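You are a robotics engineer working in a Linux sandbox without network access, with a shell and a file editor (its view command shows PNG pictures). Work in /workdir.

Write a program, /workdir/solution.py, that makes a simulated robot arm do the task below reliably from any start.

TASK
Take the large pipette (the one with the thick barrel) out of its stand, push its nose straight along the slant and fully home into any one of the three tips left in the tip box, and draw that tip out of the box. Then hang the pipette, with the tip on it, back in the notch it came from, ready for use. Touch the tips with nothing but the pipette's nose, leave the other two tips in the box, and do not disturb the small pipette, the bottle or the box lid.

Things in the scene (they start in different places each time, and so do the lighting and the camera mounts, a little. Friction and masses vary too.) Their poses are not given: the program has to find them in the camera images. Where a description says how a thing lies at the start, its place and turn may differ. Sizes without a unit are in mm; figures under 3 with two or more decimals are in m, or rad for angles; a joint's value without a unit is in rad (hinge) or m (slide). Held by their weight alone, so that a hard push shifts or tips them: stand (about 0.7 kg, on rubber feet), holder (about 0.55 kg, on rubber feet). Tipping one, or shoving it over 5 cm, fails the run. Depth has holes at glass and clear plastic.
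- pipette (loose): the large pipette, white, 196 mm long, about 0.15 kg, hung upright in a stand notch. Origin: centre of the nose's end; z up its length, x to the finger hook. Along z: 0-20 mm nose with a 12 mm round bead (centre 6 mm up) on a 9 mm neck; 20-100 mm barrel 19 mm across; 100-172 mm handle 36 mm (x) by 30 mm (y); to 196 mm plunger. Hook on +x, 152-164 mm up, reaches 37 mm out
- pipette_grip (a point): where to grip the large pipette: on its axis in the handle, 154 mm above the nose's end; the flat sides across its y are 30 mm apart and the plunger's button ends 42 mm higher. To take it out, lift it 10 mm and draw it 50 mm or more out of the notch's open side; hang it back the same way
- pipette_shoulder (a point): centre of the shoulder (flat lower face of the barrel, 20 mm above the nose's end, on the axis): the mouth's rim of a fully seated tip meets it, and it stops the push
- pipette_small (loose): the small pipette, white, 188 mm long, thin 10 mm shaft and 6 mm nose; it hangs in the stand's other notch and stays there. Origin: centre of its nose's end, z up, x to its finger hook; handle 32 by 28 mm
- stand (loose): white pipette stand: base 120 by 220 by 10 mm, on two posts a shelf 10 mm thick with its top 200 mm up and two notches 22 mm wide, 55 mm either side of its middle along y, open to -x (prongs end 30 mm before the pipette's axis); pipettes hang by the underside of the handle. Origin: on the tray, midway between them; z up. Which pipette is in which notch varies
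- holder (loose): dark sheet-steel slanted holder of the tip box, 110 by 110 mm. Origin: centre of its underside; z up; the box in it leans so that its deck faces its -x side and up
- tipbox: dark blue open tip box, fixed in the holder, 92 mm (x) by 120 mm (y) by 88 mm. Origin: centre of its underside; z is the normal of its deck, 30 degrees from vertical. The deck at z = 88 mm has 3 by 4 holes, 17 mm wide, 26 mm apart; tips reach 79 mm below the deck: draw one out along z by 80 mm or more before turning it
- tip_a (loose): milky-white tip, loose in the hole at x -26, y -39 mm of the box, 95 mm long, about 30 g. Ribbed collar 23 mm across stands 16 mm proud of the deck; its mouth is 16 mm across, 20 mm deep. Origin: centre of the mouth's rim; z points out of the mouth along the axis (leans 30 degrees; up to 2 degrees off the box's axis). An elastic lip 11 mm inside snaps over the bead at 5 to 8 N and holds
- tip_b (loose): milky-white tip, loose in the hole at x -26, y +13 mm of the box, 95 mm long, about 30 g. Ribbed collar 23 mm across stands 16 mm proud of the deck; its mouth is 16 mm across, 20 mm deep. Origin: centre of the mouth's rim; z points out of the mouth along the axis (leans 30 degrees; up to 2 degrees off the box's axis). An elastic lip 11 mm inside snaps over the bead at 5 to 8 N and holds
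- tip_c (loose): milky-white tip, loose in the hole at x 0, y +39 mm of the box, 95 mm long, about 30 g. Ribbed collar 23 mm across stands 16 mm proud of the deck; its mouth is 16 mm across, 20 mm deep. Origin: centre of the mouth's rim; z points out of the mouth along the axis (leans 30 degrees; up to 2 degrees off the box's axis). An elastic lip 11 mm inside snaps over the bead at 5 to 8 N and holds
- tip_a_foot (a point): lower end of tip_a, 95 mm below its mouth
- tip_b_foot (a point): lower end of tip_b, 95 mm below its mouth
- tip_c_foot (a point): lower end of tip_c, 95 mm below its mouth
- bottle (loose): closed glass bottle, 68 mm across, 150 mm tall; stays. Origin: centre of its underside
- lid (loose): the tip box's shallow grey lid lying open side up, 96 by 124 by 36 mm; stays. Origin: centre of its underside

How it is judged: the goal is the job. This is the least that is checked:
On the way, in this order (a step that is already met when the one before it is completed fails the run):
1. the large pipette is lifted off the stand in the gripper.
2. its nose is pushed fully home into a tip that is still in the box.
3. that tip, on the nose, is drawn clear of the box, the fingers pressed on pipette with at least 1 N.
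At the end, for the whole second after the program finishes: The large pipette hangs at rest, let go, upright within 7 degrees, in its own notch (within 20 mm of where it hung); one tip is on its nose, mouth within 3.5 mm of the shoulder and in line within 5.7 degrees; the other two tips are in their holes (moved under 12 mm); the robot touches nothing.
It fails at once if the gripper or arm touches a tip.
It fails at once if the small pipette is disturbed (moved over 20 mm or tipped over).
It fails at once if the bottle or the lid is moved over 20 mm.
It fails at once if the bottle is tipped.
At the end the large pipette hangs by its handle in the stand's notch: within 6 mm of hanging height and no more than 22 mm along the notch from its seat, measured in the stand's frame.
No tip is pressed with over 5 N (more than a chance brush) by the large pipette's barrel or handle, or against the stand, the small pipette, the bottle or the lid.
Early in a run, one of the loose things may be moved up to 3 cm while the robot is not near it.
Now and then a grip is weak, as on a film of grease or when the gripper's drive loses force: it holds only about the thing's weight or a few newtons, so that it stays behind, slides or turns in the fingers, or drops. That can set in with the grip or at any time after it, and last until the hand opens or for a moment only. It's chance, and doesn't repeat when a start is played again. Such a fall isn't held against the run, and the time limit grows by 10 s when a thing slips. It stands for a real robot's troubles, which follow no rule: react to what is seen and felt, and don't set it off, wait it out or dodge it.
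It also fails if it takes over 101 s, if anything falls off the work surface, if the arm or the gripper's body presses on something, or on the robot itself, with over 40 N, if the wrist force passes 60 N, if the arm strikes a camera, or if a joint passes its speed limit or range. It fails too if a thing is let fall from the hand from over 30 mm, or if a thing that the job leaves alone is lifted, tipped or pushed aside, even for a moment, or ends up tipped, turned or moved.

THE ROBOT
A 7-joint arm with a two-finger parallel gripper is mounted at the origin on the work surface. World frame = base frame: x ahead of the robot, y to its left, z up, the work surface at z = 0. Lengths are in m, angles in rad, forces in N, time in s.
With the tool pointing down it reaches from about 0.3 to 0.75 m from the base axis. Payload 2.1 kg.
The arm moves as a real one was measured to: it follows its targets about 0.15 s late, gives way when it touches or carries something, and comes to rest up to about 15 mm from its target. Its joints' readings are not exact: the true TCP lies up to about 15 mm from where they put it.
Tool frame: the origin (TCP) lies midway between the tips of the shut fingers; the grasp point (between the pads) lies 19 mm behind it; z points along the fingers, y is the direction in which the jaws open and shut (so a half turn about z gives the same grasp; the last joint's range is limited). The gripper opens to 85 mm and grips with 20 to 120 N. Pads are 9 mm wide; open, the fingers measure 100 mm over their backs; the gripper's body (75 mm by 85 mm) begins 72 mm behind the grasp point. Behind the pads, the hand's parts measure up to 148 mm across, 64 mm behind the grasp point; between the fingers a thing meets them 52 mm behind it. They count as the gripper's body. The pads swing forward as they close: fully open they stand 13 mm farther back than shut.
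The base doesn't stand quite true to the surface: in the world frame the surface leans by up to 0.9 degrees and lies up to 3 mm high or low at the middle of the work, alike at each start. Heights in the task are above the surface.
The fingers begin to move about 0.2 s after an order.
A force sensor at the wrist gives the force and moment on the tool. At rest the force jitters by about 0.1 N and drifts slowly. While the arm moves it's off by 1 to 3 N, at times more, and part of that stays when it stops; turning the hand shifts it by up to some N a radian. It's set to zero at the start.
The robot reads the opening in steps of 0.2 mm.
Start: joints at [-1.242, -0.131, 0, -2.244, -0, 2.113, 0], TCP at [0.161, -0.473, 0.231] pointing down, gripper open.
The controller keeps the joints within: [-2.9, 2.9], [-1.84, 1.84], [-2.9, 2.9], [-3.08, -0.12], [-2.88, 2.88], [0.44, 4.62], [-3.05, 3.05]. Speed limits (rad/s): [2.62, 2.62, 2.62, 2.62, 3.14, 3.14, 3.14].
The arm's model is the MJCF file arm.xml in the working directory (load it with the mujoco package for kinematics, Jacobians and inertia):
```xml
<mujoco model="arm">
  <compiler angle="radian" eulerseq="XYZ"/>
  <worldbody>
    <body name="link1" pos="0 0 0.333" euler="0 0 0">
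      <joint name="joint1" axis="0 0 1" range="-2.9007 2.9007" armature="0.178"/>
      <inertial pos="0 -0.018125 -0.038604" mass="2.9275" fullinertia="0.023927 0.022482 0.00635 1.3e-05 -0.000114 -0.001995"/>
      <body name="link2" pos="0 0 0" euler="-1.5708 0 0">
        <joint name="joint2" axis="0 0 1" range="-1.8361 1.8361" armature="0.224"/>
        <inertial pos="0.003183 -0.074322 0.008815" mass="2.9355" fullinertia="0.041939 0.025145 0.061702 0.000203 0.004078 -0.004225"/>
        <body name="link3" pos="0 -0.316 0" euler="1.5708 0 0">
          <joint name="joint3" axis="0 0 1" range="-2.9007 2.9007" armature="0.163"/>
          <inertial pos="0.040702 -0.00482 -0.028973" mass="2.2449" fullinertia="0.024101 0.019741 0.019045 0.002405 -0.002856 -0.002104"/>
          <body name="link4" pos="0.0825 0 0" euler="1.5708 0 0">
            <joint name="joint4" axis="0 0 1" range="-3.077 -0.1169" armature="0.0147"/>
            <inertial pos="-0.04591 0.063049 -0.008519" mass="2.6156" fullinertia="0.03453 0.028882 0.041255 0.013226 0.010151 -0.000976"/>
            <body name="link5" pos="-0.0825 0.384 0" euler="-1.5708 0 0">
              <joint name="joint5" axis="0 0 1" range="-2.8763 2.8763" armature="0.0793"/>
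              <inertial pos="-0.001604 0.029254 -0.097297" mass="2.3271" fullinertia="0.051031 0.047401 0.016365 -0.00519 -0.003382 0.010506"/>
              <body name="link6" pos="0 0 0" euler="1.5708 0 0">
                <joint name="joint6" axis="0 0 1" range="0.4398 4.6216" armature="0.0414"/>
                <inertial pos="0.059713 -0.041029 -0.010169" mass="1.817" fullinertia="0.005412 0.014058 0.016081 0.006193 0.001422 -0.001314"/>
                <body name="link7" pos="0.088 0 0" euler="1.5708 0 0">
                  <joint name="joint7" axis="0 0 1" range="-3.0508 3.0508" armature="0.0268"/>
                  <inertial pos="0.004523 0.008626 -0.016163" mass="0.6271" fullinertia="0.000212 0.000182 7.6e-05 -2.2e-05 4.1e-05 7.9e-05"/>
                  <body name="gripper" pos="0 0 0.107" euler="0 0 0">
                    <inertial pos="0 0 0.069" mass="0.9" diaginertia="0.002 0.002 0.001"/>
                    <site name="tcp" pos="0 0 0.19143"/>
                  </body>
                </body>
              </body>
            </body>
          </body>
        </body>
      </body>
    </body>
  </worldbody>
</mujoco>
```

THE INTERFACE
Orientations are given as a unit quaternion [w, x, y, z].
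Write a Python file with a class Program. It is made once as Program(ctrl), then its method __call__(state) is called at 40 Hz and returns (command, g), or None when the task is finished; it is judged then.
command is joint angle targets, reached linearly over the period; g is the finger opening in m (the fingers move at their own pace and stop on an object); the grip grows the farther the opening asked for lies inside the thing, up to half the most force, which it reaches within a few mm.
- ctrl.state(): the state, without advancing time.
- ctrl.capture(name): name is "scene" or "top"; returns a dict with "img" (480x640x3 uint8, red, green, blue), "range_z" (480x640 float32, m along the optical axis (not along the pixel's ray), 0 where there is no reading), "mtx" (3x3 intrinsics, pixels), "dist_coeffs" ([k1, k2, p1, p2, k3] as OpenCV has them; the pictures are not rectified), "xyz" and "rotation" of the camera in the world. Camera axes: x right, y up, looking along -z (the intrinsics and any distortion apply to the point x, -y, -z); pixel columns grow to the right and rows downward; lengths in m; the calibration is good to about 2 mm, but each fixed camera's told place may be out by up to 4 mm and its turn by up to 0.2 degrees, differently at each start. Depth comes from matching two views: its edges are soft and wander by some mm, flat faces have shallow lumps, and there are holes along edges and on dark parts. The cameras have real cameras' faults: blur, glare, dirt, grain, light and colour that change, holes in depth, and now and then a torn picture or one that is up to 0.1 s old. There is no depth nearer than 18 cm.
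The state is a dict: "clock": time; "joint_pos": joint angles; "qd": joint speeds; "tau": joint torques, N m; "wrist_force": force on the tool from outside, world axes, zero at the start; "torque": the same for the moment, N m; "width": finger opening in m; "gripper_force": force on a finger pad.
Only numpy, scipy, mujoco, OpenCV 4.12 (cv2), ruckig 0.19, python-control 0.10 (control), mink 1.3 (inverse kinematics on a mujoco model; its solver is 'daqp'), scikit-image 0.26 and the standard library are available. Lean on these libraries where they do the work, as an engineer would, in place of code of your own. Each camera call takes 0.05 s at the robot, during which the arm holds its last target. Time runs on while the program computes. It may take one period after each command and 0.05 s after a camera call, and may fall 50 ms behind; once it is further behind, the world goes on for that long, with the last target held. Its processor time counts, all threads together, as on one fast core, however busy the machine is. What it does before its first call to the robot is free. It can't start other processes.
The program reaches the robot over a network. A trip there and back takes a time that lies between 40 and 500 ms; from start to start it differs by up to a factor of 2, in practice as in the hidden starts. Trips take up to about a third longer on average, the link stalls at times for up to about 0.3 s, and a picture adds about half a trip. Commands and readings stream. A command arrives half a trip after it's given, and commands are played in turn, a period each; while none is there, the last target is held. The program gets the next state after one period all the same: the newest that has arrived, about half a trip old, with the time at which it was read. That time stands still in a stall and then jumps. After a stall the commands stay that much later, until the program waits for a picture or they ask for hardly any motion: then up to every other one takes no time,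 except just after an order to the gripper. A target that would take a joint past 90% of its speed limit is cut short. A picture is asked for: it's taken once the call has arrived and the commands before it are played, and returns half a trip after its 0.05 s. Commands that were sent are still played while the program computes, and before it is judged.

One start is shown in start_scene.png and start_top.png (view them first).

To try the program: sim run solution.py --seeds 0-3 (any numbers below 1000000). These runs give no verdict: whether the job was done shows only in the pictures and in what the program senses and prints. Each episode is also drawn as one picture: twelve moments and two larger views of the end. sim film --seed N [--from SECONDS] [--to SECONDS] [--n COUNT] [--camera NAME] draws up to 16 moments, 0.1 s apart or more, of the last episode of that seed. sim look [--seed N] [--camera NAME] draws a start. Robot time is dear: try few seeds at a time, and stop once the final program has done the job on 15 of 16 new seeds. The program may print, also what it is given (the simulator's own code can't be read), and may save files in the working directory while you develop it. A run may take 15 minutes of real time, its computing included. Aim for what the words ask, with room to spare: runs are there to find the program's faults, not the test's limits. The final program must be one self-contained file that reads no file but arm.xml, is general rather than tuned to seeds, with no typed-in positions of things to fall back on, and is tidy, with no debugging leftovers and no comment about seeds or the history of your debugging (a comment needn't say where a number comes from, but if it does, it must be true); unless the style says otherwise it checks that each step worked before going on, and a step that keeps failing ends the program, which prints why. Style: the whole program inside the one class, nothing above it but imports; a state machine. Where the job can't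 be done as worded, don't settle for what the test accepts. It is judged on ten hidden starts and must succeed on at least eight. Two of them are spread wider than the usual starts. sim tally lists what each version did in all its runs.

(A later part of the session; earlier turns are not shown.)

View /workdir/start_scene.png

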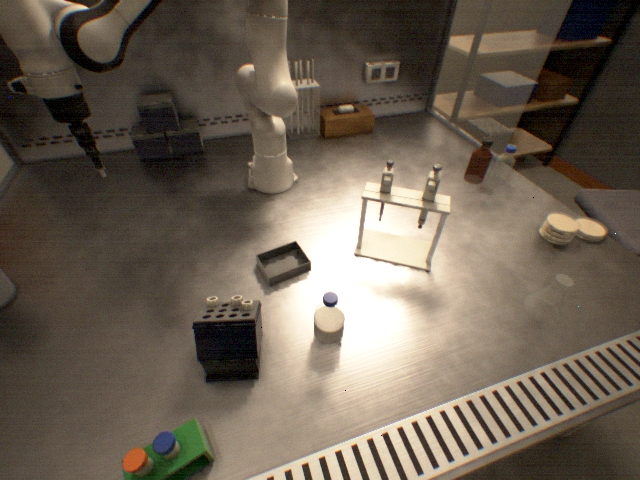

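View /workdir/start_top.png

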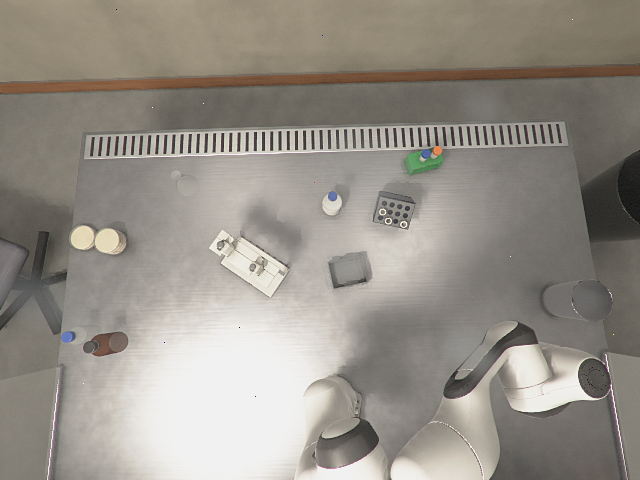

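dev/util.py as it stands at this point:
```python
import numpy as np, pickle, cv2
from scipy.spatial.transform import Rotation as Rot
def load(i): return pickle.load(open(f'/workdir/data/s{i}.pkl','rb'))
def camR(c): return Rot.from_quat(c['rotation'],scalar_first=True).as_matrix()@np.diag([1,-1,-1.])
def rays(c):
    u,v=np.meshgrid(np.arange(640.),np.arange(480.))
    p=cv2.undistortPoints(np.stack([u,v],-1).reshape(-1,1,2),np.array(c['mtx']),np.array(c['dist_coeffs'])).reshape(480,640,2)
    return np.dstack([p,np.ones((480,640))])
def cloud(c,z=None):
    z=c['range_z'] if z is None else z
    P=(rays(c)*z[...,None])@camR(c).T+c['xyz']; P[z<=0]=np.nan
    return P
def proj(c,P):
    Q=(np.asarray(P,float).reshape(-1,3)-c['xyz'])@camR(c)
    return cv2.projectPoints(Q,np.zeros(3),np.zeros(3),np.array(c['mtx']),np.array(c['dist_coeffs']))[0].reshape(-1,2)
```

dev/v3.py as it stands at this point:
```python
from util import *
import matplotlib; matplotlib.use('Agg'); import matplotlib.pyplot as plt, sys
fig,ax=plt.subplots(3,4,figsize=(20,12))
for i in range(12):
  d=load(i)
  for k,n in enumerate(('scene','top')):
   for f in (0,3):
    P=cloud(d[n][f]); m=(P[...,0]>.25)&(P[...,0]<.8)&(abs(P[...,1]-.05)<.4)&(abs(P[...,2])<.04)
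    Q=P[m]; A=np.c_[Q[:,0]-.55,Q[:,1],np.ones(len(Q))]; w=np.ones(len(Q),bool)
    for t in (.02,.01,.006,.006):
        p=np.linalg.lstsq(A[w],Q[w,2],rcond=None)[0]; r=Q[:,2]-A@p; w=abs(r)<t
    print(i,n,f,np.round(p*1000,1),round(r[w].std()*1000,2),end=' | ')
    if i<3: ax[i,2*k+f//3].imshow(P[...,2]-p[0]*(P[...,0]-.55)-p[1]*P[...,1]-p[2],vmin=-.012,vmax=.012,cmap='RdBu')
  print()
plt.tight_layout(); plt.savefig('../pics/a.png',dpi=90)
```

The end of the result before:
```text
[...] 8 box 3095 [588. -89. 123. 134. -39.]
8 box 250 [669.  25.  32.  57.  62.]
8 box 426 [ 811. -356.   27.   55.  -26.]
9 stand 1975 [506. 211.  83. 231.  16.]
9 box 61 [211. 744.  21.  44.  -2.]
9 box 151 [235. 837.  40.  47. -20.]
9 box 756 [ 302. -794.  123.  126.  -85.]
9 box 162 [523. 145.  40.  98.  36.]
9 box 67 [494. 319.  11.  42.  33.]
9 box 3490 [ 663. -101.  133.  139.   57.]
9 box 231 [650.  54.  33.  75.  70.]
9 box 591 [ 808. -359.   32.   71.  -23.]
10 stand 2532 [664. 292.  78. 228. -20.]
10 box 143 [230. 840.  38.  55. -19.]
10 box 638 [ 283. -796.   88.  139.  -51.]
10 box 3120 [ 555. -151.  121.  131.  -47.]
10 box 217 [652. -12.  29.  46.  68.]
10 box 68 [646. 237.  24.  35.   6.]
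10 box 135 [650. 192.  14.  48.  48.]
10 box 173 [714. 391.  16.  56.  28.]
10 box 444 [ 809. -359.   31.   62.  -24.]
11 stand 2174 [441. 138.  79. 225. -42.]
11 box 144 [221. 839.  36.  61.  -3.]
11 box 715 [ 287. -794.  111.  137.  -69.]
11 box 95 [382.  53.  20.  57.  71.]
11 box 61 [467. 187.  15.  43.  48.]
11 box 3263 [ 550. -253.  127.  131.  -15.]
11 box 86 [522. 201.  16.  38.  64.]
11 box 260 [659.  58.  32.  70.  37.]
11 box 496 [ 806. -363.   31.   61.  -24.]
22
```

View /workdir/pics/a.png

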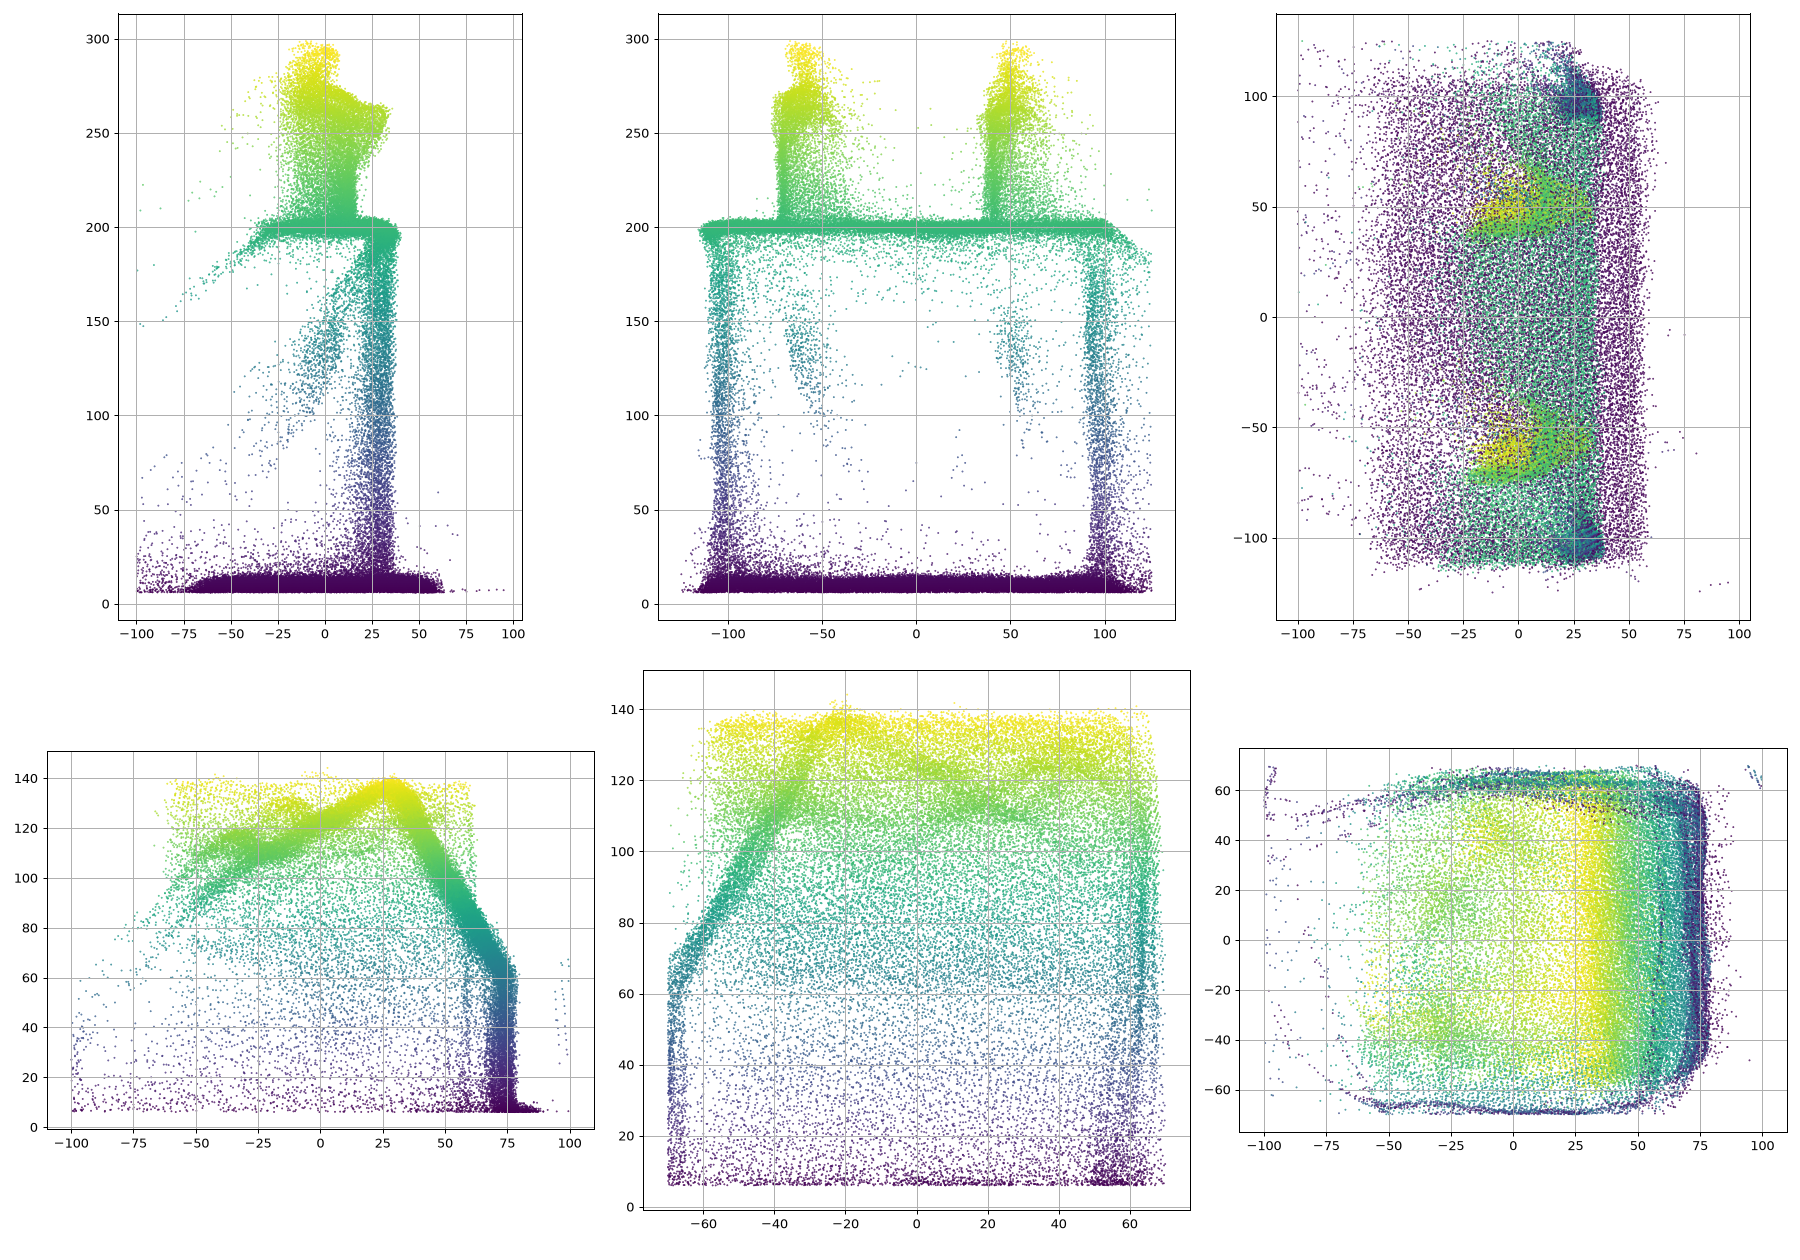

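```bash
cd /workdir; cat > dev/exp1.py <<'E'
import numpy as np, pickle, time, mujoco, mink
from scipy.spatial.transform import Rotation as Rot
class Program:
    def __init__(s, ctrl):
        s.c=ctrl; s.m=mujoco.MjModel.from_xml_path('arm.xml'); s.cfg=mink.Configuration(s.m)
        s.task=mink.FrameTask('tcp','site',1.,.3); s.post=mink.PostureTask(s.m,np.array([0,0,1,0,0,0,0])*.003); s.post.set_target(np.zeros(7))
        s.q=np.array(ctrl.state()['joint_pos']); s.g=.085; s.log=[]; s.pics=[]; s.gen=s.run()
    def ik(s,p,R,n=30):
        s.cfg.update(s.q); s.task.set_target(mink.SE3.from_rotation_and_translation(mink.SO3.from_matrix(R),np.array(p,float)))
        for _ in range(n):
            v=mink.solve_ik(s.cfg,[s.task,s.post],1.,'daqp',1e-6); s.cfg.integrate_inplace(v/max(1,abs(v).max()/.2),1.)
        return s.cfg.q.copy()
    def go(s,q,T):
        q0=s.q.copy()
        for u in np.linspace(0,1,int(T*40)+1)[1:]:
            s.q=q0+(q-q0)*u**3*(10-15*u+6*u*u); yield
    def wait(s,T):
        for _ in range(int(T*40)): yield
    def snap(s,tag):
        s.pics.append((tag,[s.c.capture(n) for n in('scene','top','scene')],s.c.state()))
    def run(s):
        D=np.diag([1,-1,-1.]); Z=lambda a:Rot.from_euler('z',a,degrees=True).as_matrix(); Y=lambda a:Rot.from_euler('y',a,degrees=True).as_matrix()
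        yield from s.go(s.ik([.3,-.4,.45],Z(-50)@D),2)
        R=Z(-3)@Y(-30); p=np.array([.52,-.19,.12])+R[:,2]*.16
        yield from s.go(s.ik(p,R@D),2); yield from s.wait(1.5); s.g=.03; yield from s.wait(1.5); s.snap('box')
        for ax in range(3):
            yield from s.go(s.ik(p+R[:,ax]*.01,R@D),2); yield from s.wait(.7)
            yield from s.go(s.ik(p,R@D),2); yield from s.wait(.7)
        yield from s.go(s.ik([.75,-.12,.45],Z(0)@Y(-45)@D),2); yield from s.wait(1); s.snap('near')
        s.g=.085; yield from s.wait(1.2); s.snap('nearopen')
        s.g=.06
        yield from s.go(s.ik([.75,-.12,.45],Z(0)@Y(-45)@Z(90)@D),2); yield from s.wait(1); s.snap('nearside')
        yield from s.go(s.ik([.51,.25,.42],Z(2)@D),3)
        yield from s.go(s.ik([.51,.25,.33],Z(2)@D),1); yield from s.wait(2); s.snap('stand')
        s.g=.085; yield from s.wait(1.2); s.snap('standopen')
        s.g=.0; yield from s.wait(1.5); s.snap('standshut')
        pickle.dump((s.log,s.pics),open('/workdir/data/exp1.pkl','wb'))
    def __call__(s, st):
        try: next(s.gen)
        except StopIteration: return None
        s.log.append((st,s.q.copy(),s.g)); return s.q,s.g
E
sim run dev/exp1.py --seeds 4
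cd dev; cat > v4.py <<'E'
from util import *
import mujoco
import matplotlib; matplotlib.use('Agg'); import matplotlib.pyplot as plt, sys
m=mujoco.MjModel.from_xml_path('../arm.xml'); d=mujoco.MjData(m)
def fk(q):
    d.qpos[:]=q; mujoco.mj_kinematics(m,d); return d.site_xpos[0].copy(),d.site_xmat[0].reshape(3,3).copy()
log,pics=pickle.load(open('../data/exp1.pkl','rb'))
t=np.array([l[0]['clock'] for l in log]); q=np.array([l[0]['joint_pos'] for l in log]); c=np.array([l[1] for l in log])
p=np.array([fk(x)[0] for x in q]); pc=np.array([fk(x)[0] for x in c])
fig,ax=plt.subplots(6,1,figsize=(20,18))
ax[0].plot(t,(q-c)*1000); ax[0].set_ylim(-30,30); ax[0].legend(list('1234567'))
ax[1].plot(t,(p-pc)*1000); ax[1].set_ylim(-20,20)
k=(t>6)&(t<24.5); i0=np.argmax(k); R=fk(c[i0])[1]
ax[2].plot(t[k],(p[k]-p[i0])@R*1000); ax[2].set_prop_cycle(None); ax[2].plot(t[k],(pc[k]-pc[i0])@R*1000,'--')
ax[3].plot(t,[l[0]['wrist_force'] for l in log]); ax[4].plot(t,[l[0]['torque'] for l in log]); ax[5].plot(t,[(l[0]['width']*1000,l[2]*1000,l[0]['gripper_force']) for l in log])
for a in ax:a.grid()
plt.tight_layout(); plt.savefig('../pics/a.png',dpi=90)
fig,ax=plt.subplots(3,7,figsize=(28,12))
for j,(tag,cs,st) in enumerate(pics):
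    p,R=fk(st['joint_pos'])
    for r,c in enumerate(cs):
        uv=proj(c,[p,p-R[:,2]*.1,p+R[:,2]*.135]); u,v=uv[:2].mean(0); h=110 if 'near' in tag and r!=1 else 70
        z=((p-c['xyz'])@camR(c))[2]
        ax[r,j].imshow(c['img']) if r<2 else ax[r,j].imshow(np.where(c['range_z']>0,c['range_z'],np.nan),vmin=z-.15,vmax=z+.1,cmap='turbo')
        ax[r,j].plot(*uv.T,'r+'); ax[r,j].set_xlim(u-h,u+h); ax[r,j].set_ylim(v+h,v-h); ax[r,j].set_title(tag)
plt.tight_layout(); plt.savefig('../pics/b.png',dpi=72)
E
python v4.py
```

View /workdir/pics/a.png

View /workdir/pics/b.png

```text
seed 4: ran (47.31 s, 0.1 s of it while the program computed)
  peaks (forces smoothed over 0.04 s; joint_speed as a share of its limit): {'wrist_N': 1.01, 'joint_speed': 0.47}
seed 4 drawn, picture: /workdir/pics/film_13_4.png
1 run
```

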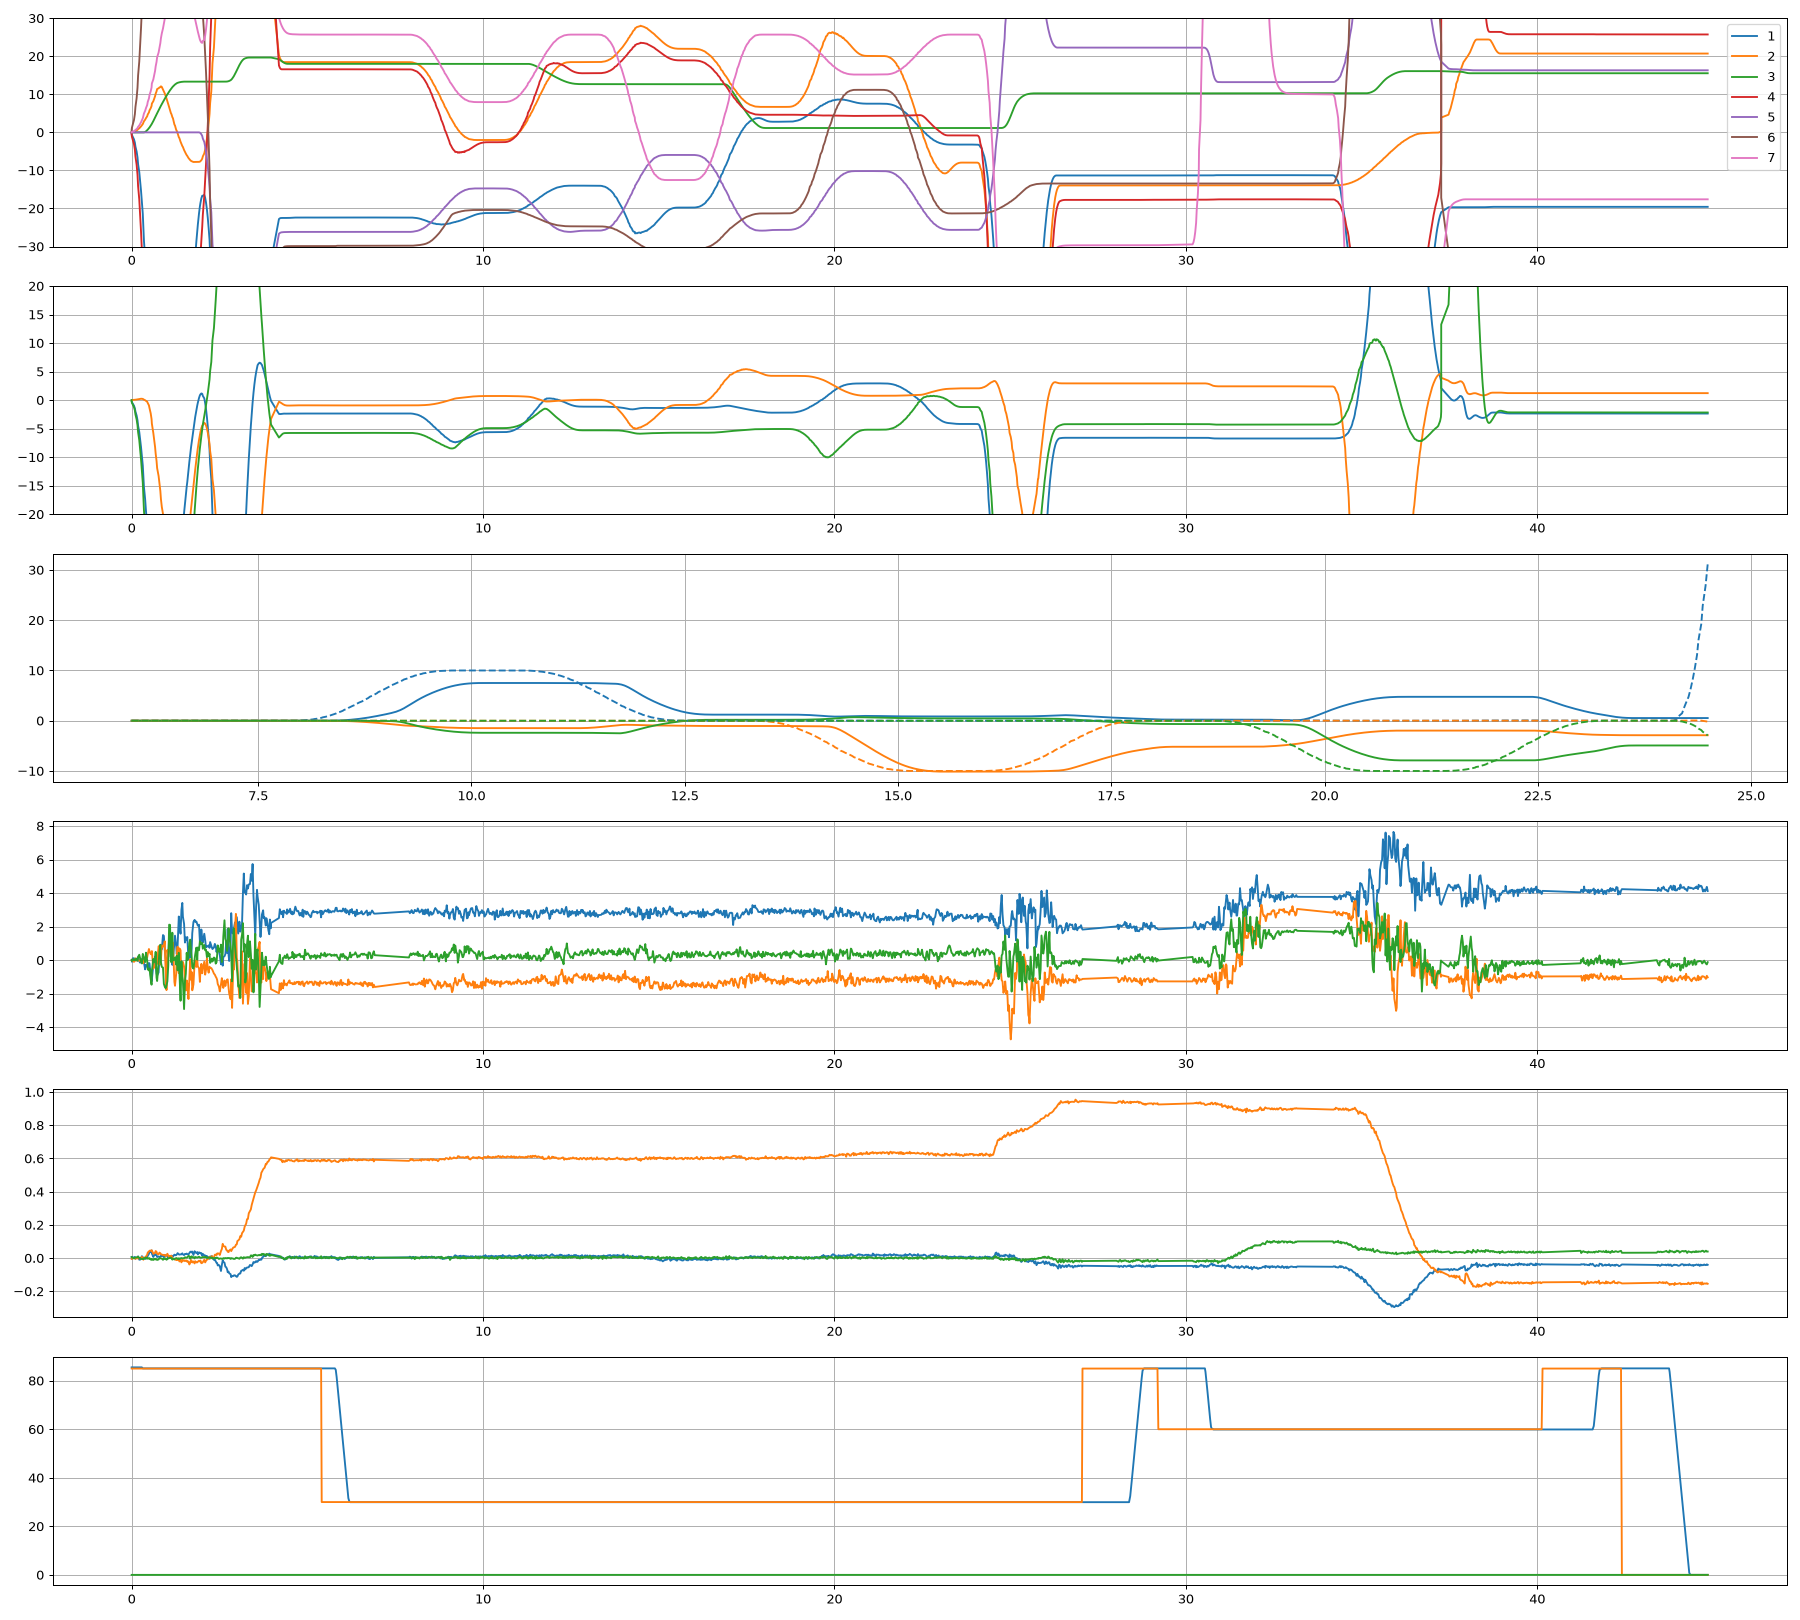

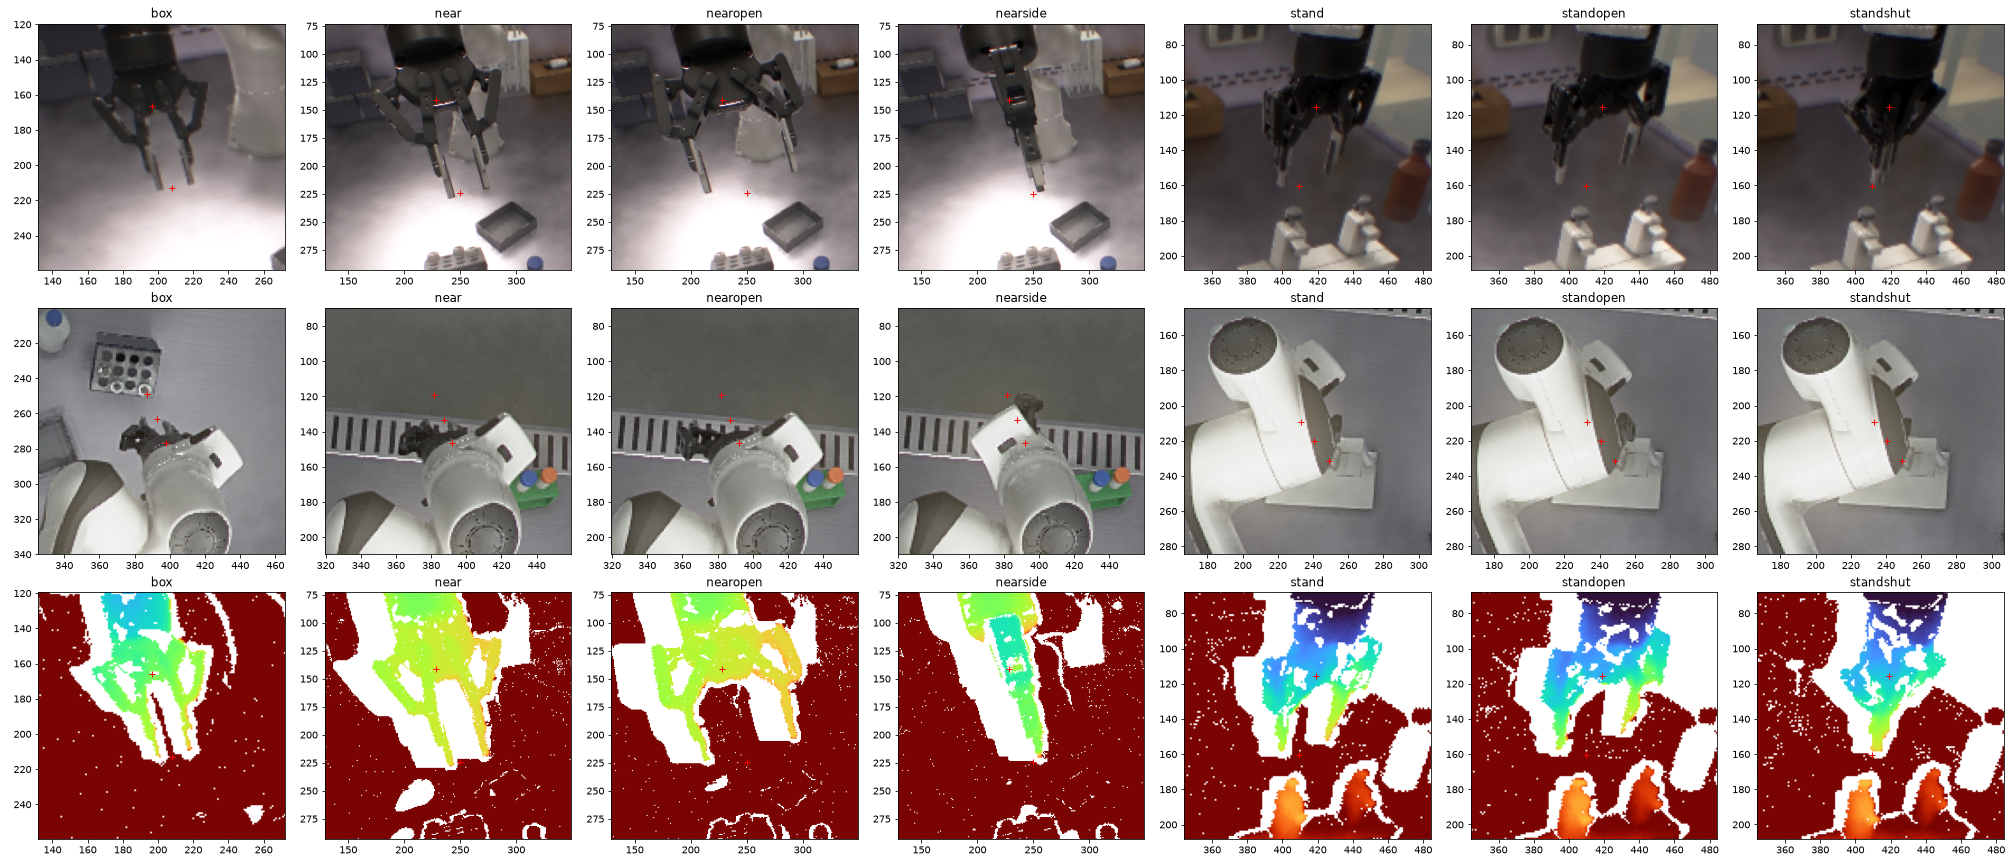

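```bash
cd /workdir/dev; cat >> util.py <<'E'
import mujoco
import matplotlib; matplotlib.use('Agg'); import matplotlib.pyplot as plt, sys
M=mujoco.MjModel.from_xml_path('/workdir/arm.xml'); D=mujoco.MjData(M)
def fk(q):
    D.qpos[:]=q; mujoco.mj_kinematics(M,D); return D.site_xpos[0].copy(),D.site_xmat[0].reshape(3,3).copy()
def grav(q):
    D.qpos[:]=q; mujoco.mj_forward(M,D); return D.qfrc_bias.copy()
np.set_printoptions(suppress=True,linewidth=200,precision=3)
E
cat > v5.py <<'E'
from util import *
log,pics=pickle.load(open('../data/exp1.pkl','rb'))
t=np.array([l[0]['clock'] for l in log]); q=np.array([l[0]['joint_pos'] for l in log]); c=np.array([l[1] for l in log])
qd=np.array([l[0]['qd'] for l in log]); tau=np.array([l[0]['tau'] for l in log]); g=np.array([grav(x) for x in q])
fig,ax=plt.subplots(7,3,figsize=(22,20))
for j in range(7):
    best=None
    for L in range(3,16):
        e=np.roll(c[:,j],L)-q[:,j]; k=(abs(qd[:,j])>.004); k[:20]=0
        A=np.c_[qd[:,j],np.sign(qd[:,j]),np.ones(len(t)),np.gradient(qd[:,j])*40]
        x=np.linalg.lstsq(A[k],e[k],rcond=None)[0]; r=(e-A@x)[k].std()
        if L==8: print(j,L,x*1000,r*1000)
    e=np.roll(c[:,j],8)-q[:,j]
    ax[j,0].plot(qd[20:,j],e[20:]*1000,'.-',ms=2,lw=.3); ax[j,0].set_xlim(-.2,.2); ax[j,0].set_ylim(-60,60)
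    ax[j,1].plot(t,e*1000); ax[j,1].set_ylim(-50,50); ax[j,1].plot(t,qd[:,j]*1000)
    ax[j,2].plot(t,tau[:,j]-g[:,j])
for a in ax.flat:a.grid()
print(np.diff(t)[:40]); print(q[200:205]*1000)
plt.tight_layout(); plt.savefig('../pics/a.png',dpi=85)
E
python v5.py
```

View /workdir/pics/a.png

View /workdir/pics/film_13_4.png

```text
0 8 [135.508   8.456   8.337   2.974] 5.259841127108327
1 8 [250.556   6.201  -7.119  25.471] 15.45797212622099
2 8 [ 69.575   0.022 -10.722  20.009] 5.237657310783455
3 8 [199.698  15.969  -5.335  18.543] 15.097081276186945
4 8 [234.994   9.14   -2.317   6.497] 11.21369754925737
5 8 [204.893  20.552   7.868  15.989] 15.410184040445468
6 8 [195.849  18.591  -1.031  12.78 ] 10.699448317313701
[0.    0.    0.    0.008 0.025 0.033 0.025 0.017 0.033 0.025 0.017 0.033 0.025 0.025 0.025 0.025 0.017 0.017 0.033 0.025 0.033 0.017 0.033 0.017 0.033 0.025 0.008 0.042 0.025 0.025 0.017 0.025 0.017
 0.042 0.025 0.025 0.017 0.025 0.033 0.025]
[[ -475.682  -526.881    18.016 -2734.905   405.287  2626.249  -712.804]
 [ -475.684  -526.879    18.016 -2734.904   405.284  2626.25   -712.809]
 [ -475.681  -526.881    18.016 -2734.906   405.285  2626.252  -712.81 ]
 [ -475.681  -526.879    18.014 -2734.906   405.286  2626.252  -712.811]
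 [ -475.684  -526.881    18.015 -2734.906   405.286  2626.25   -712.813]]
```

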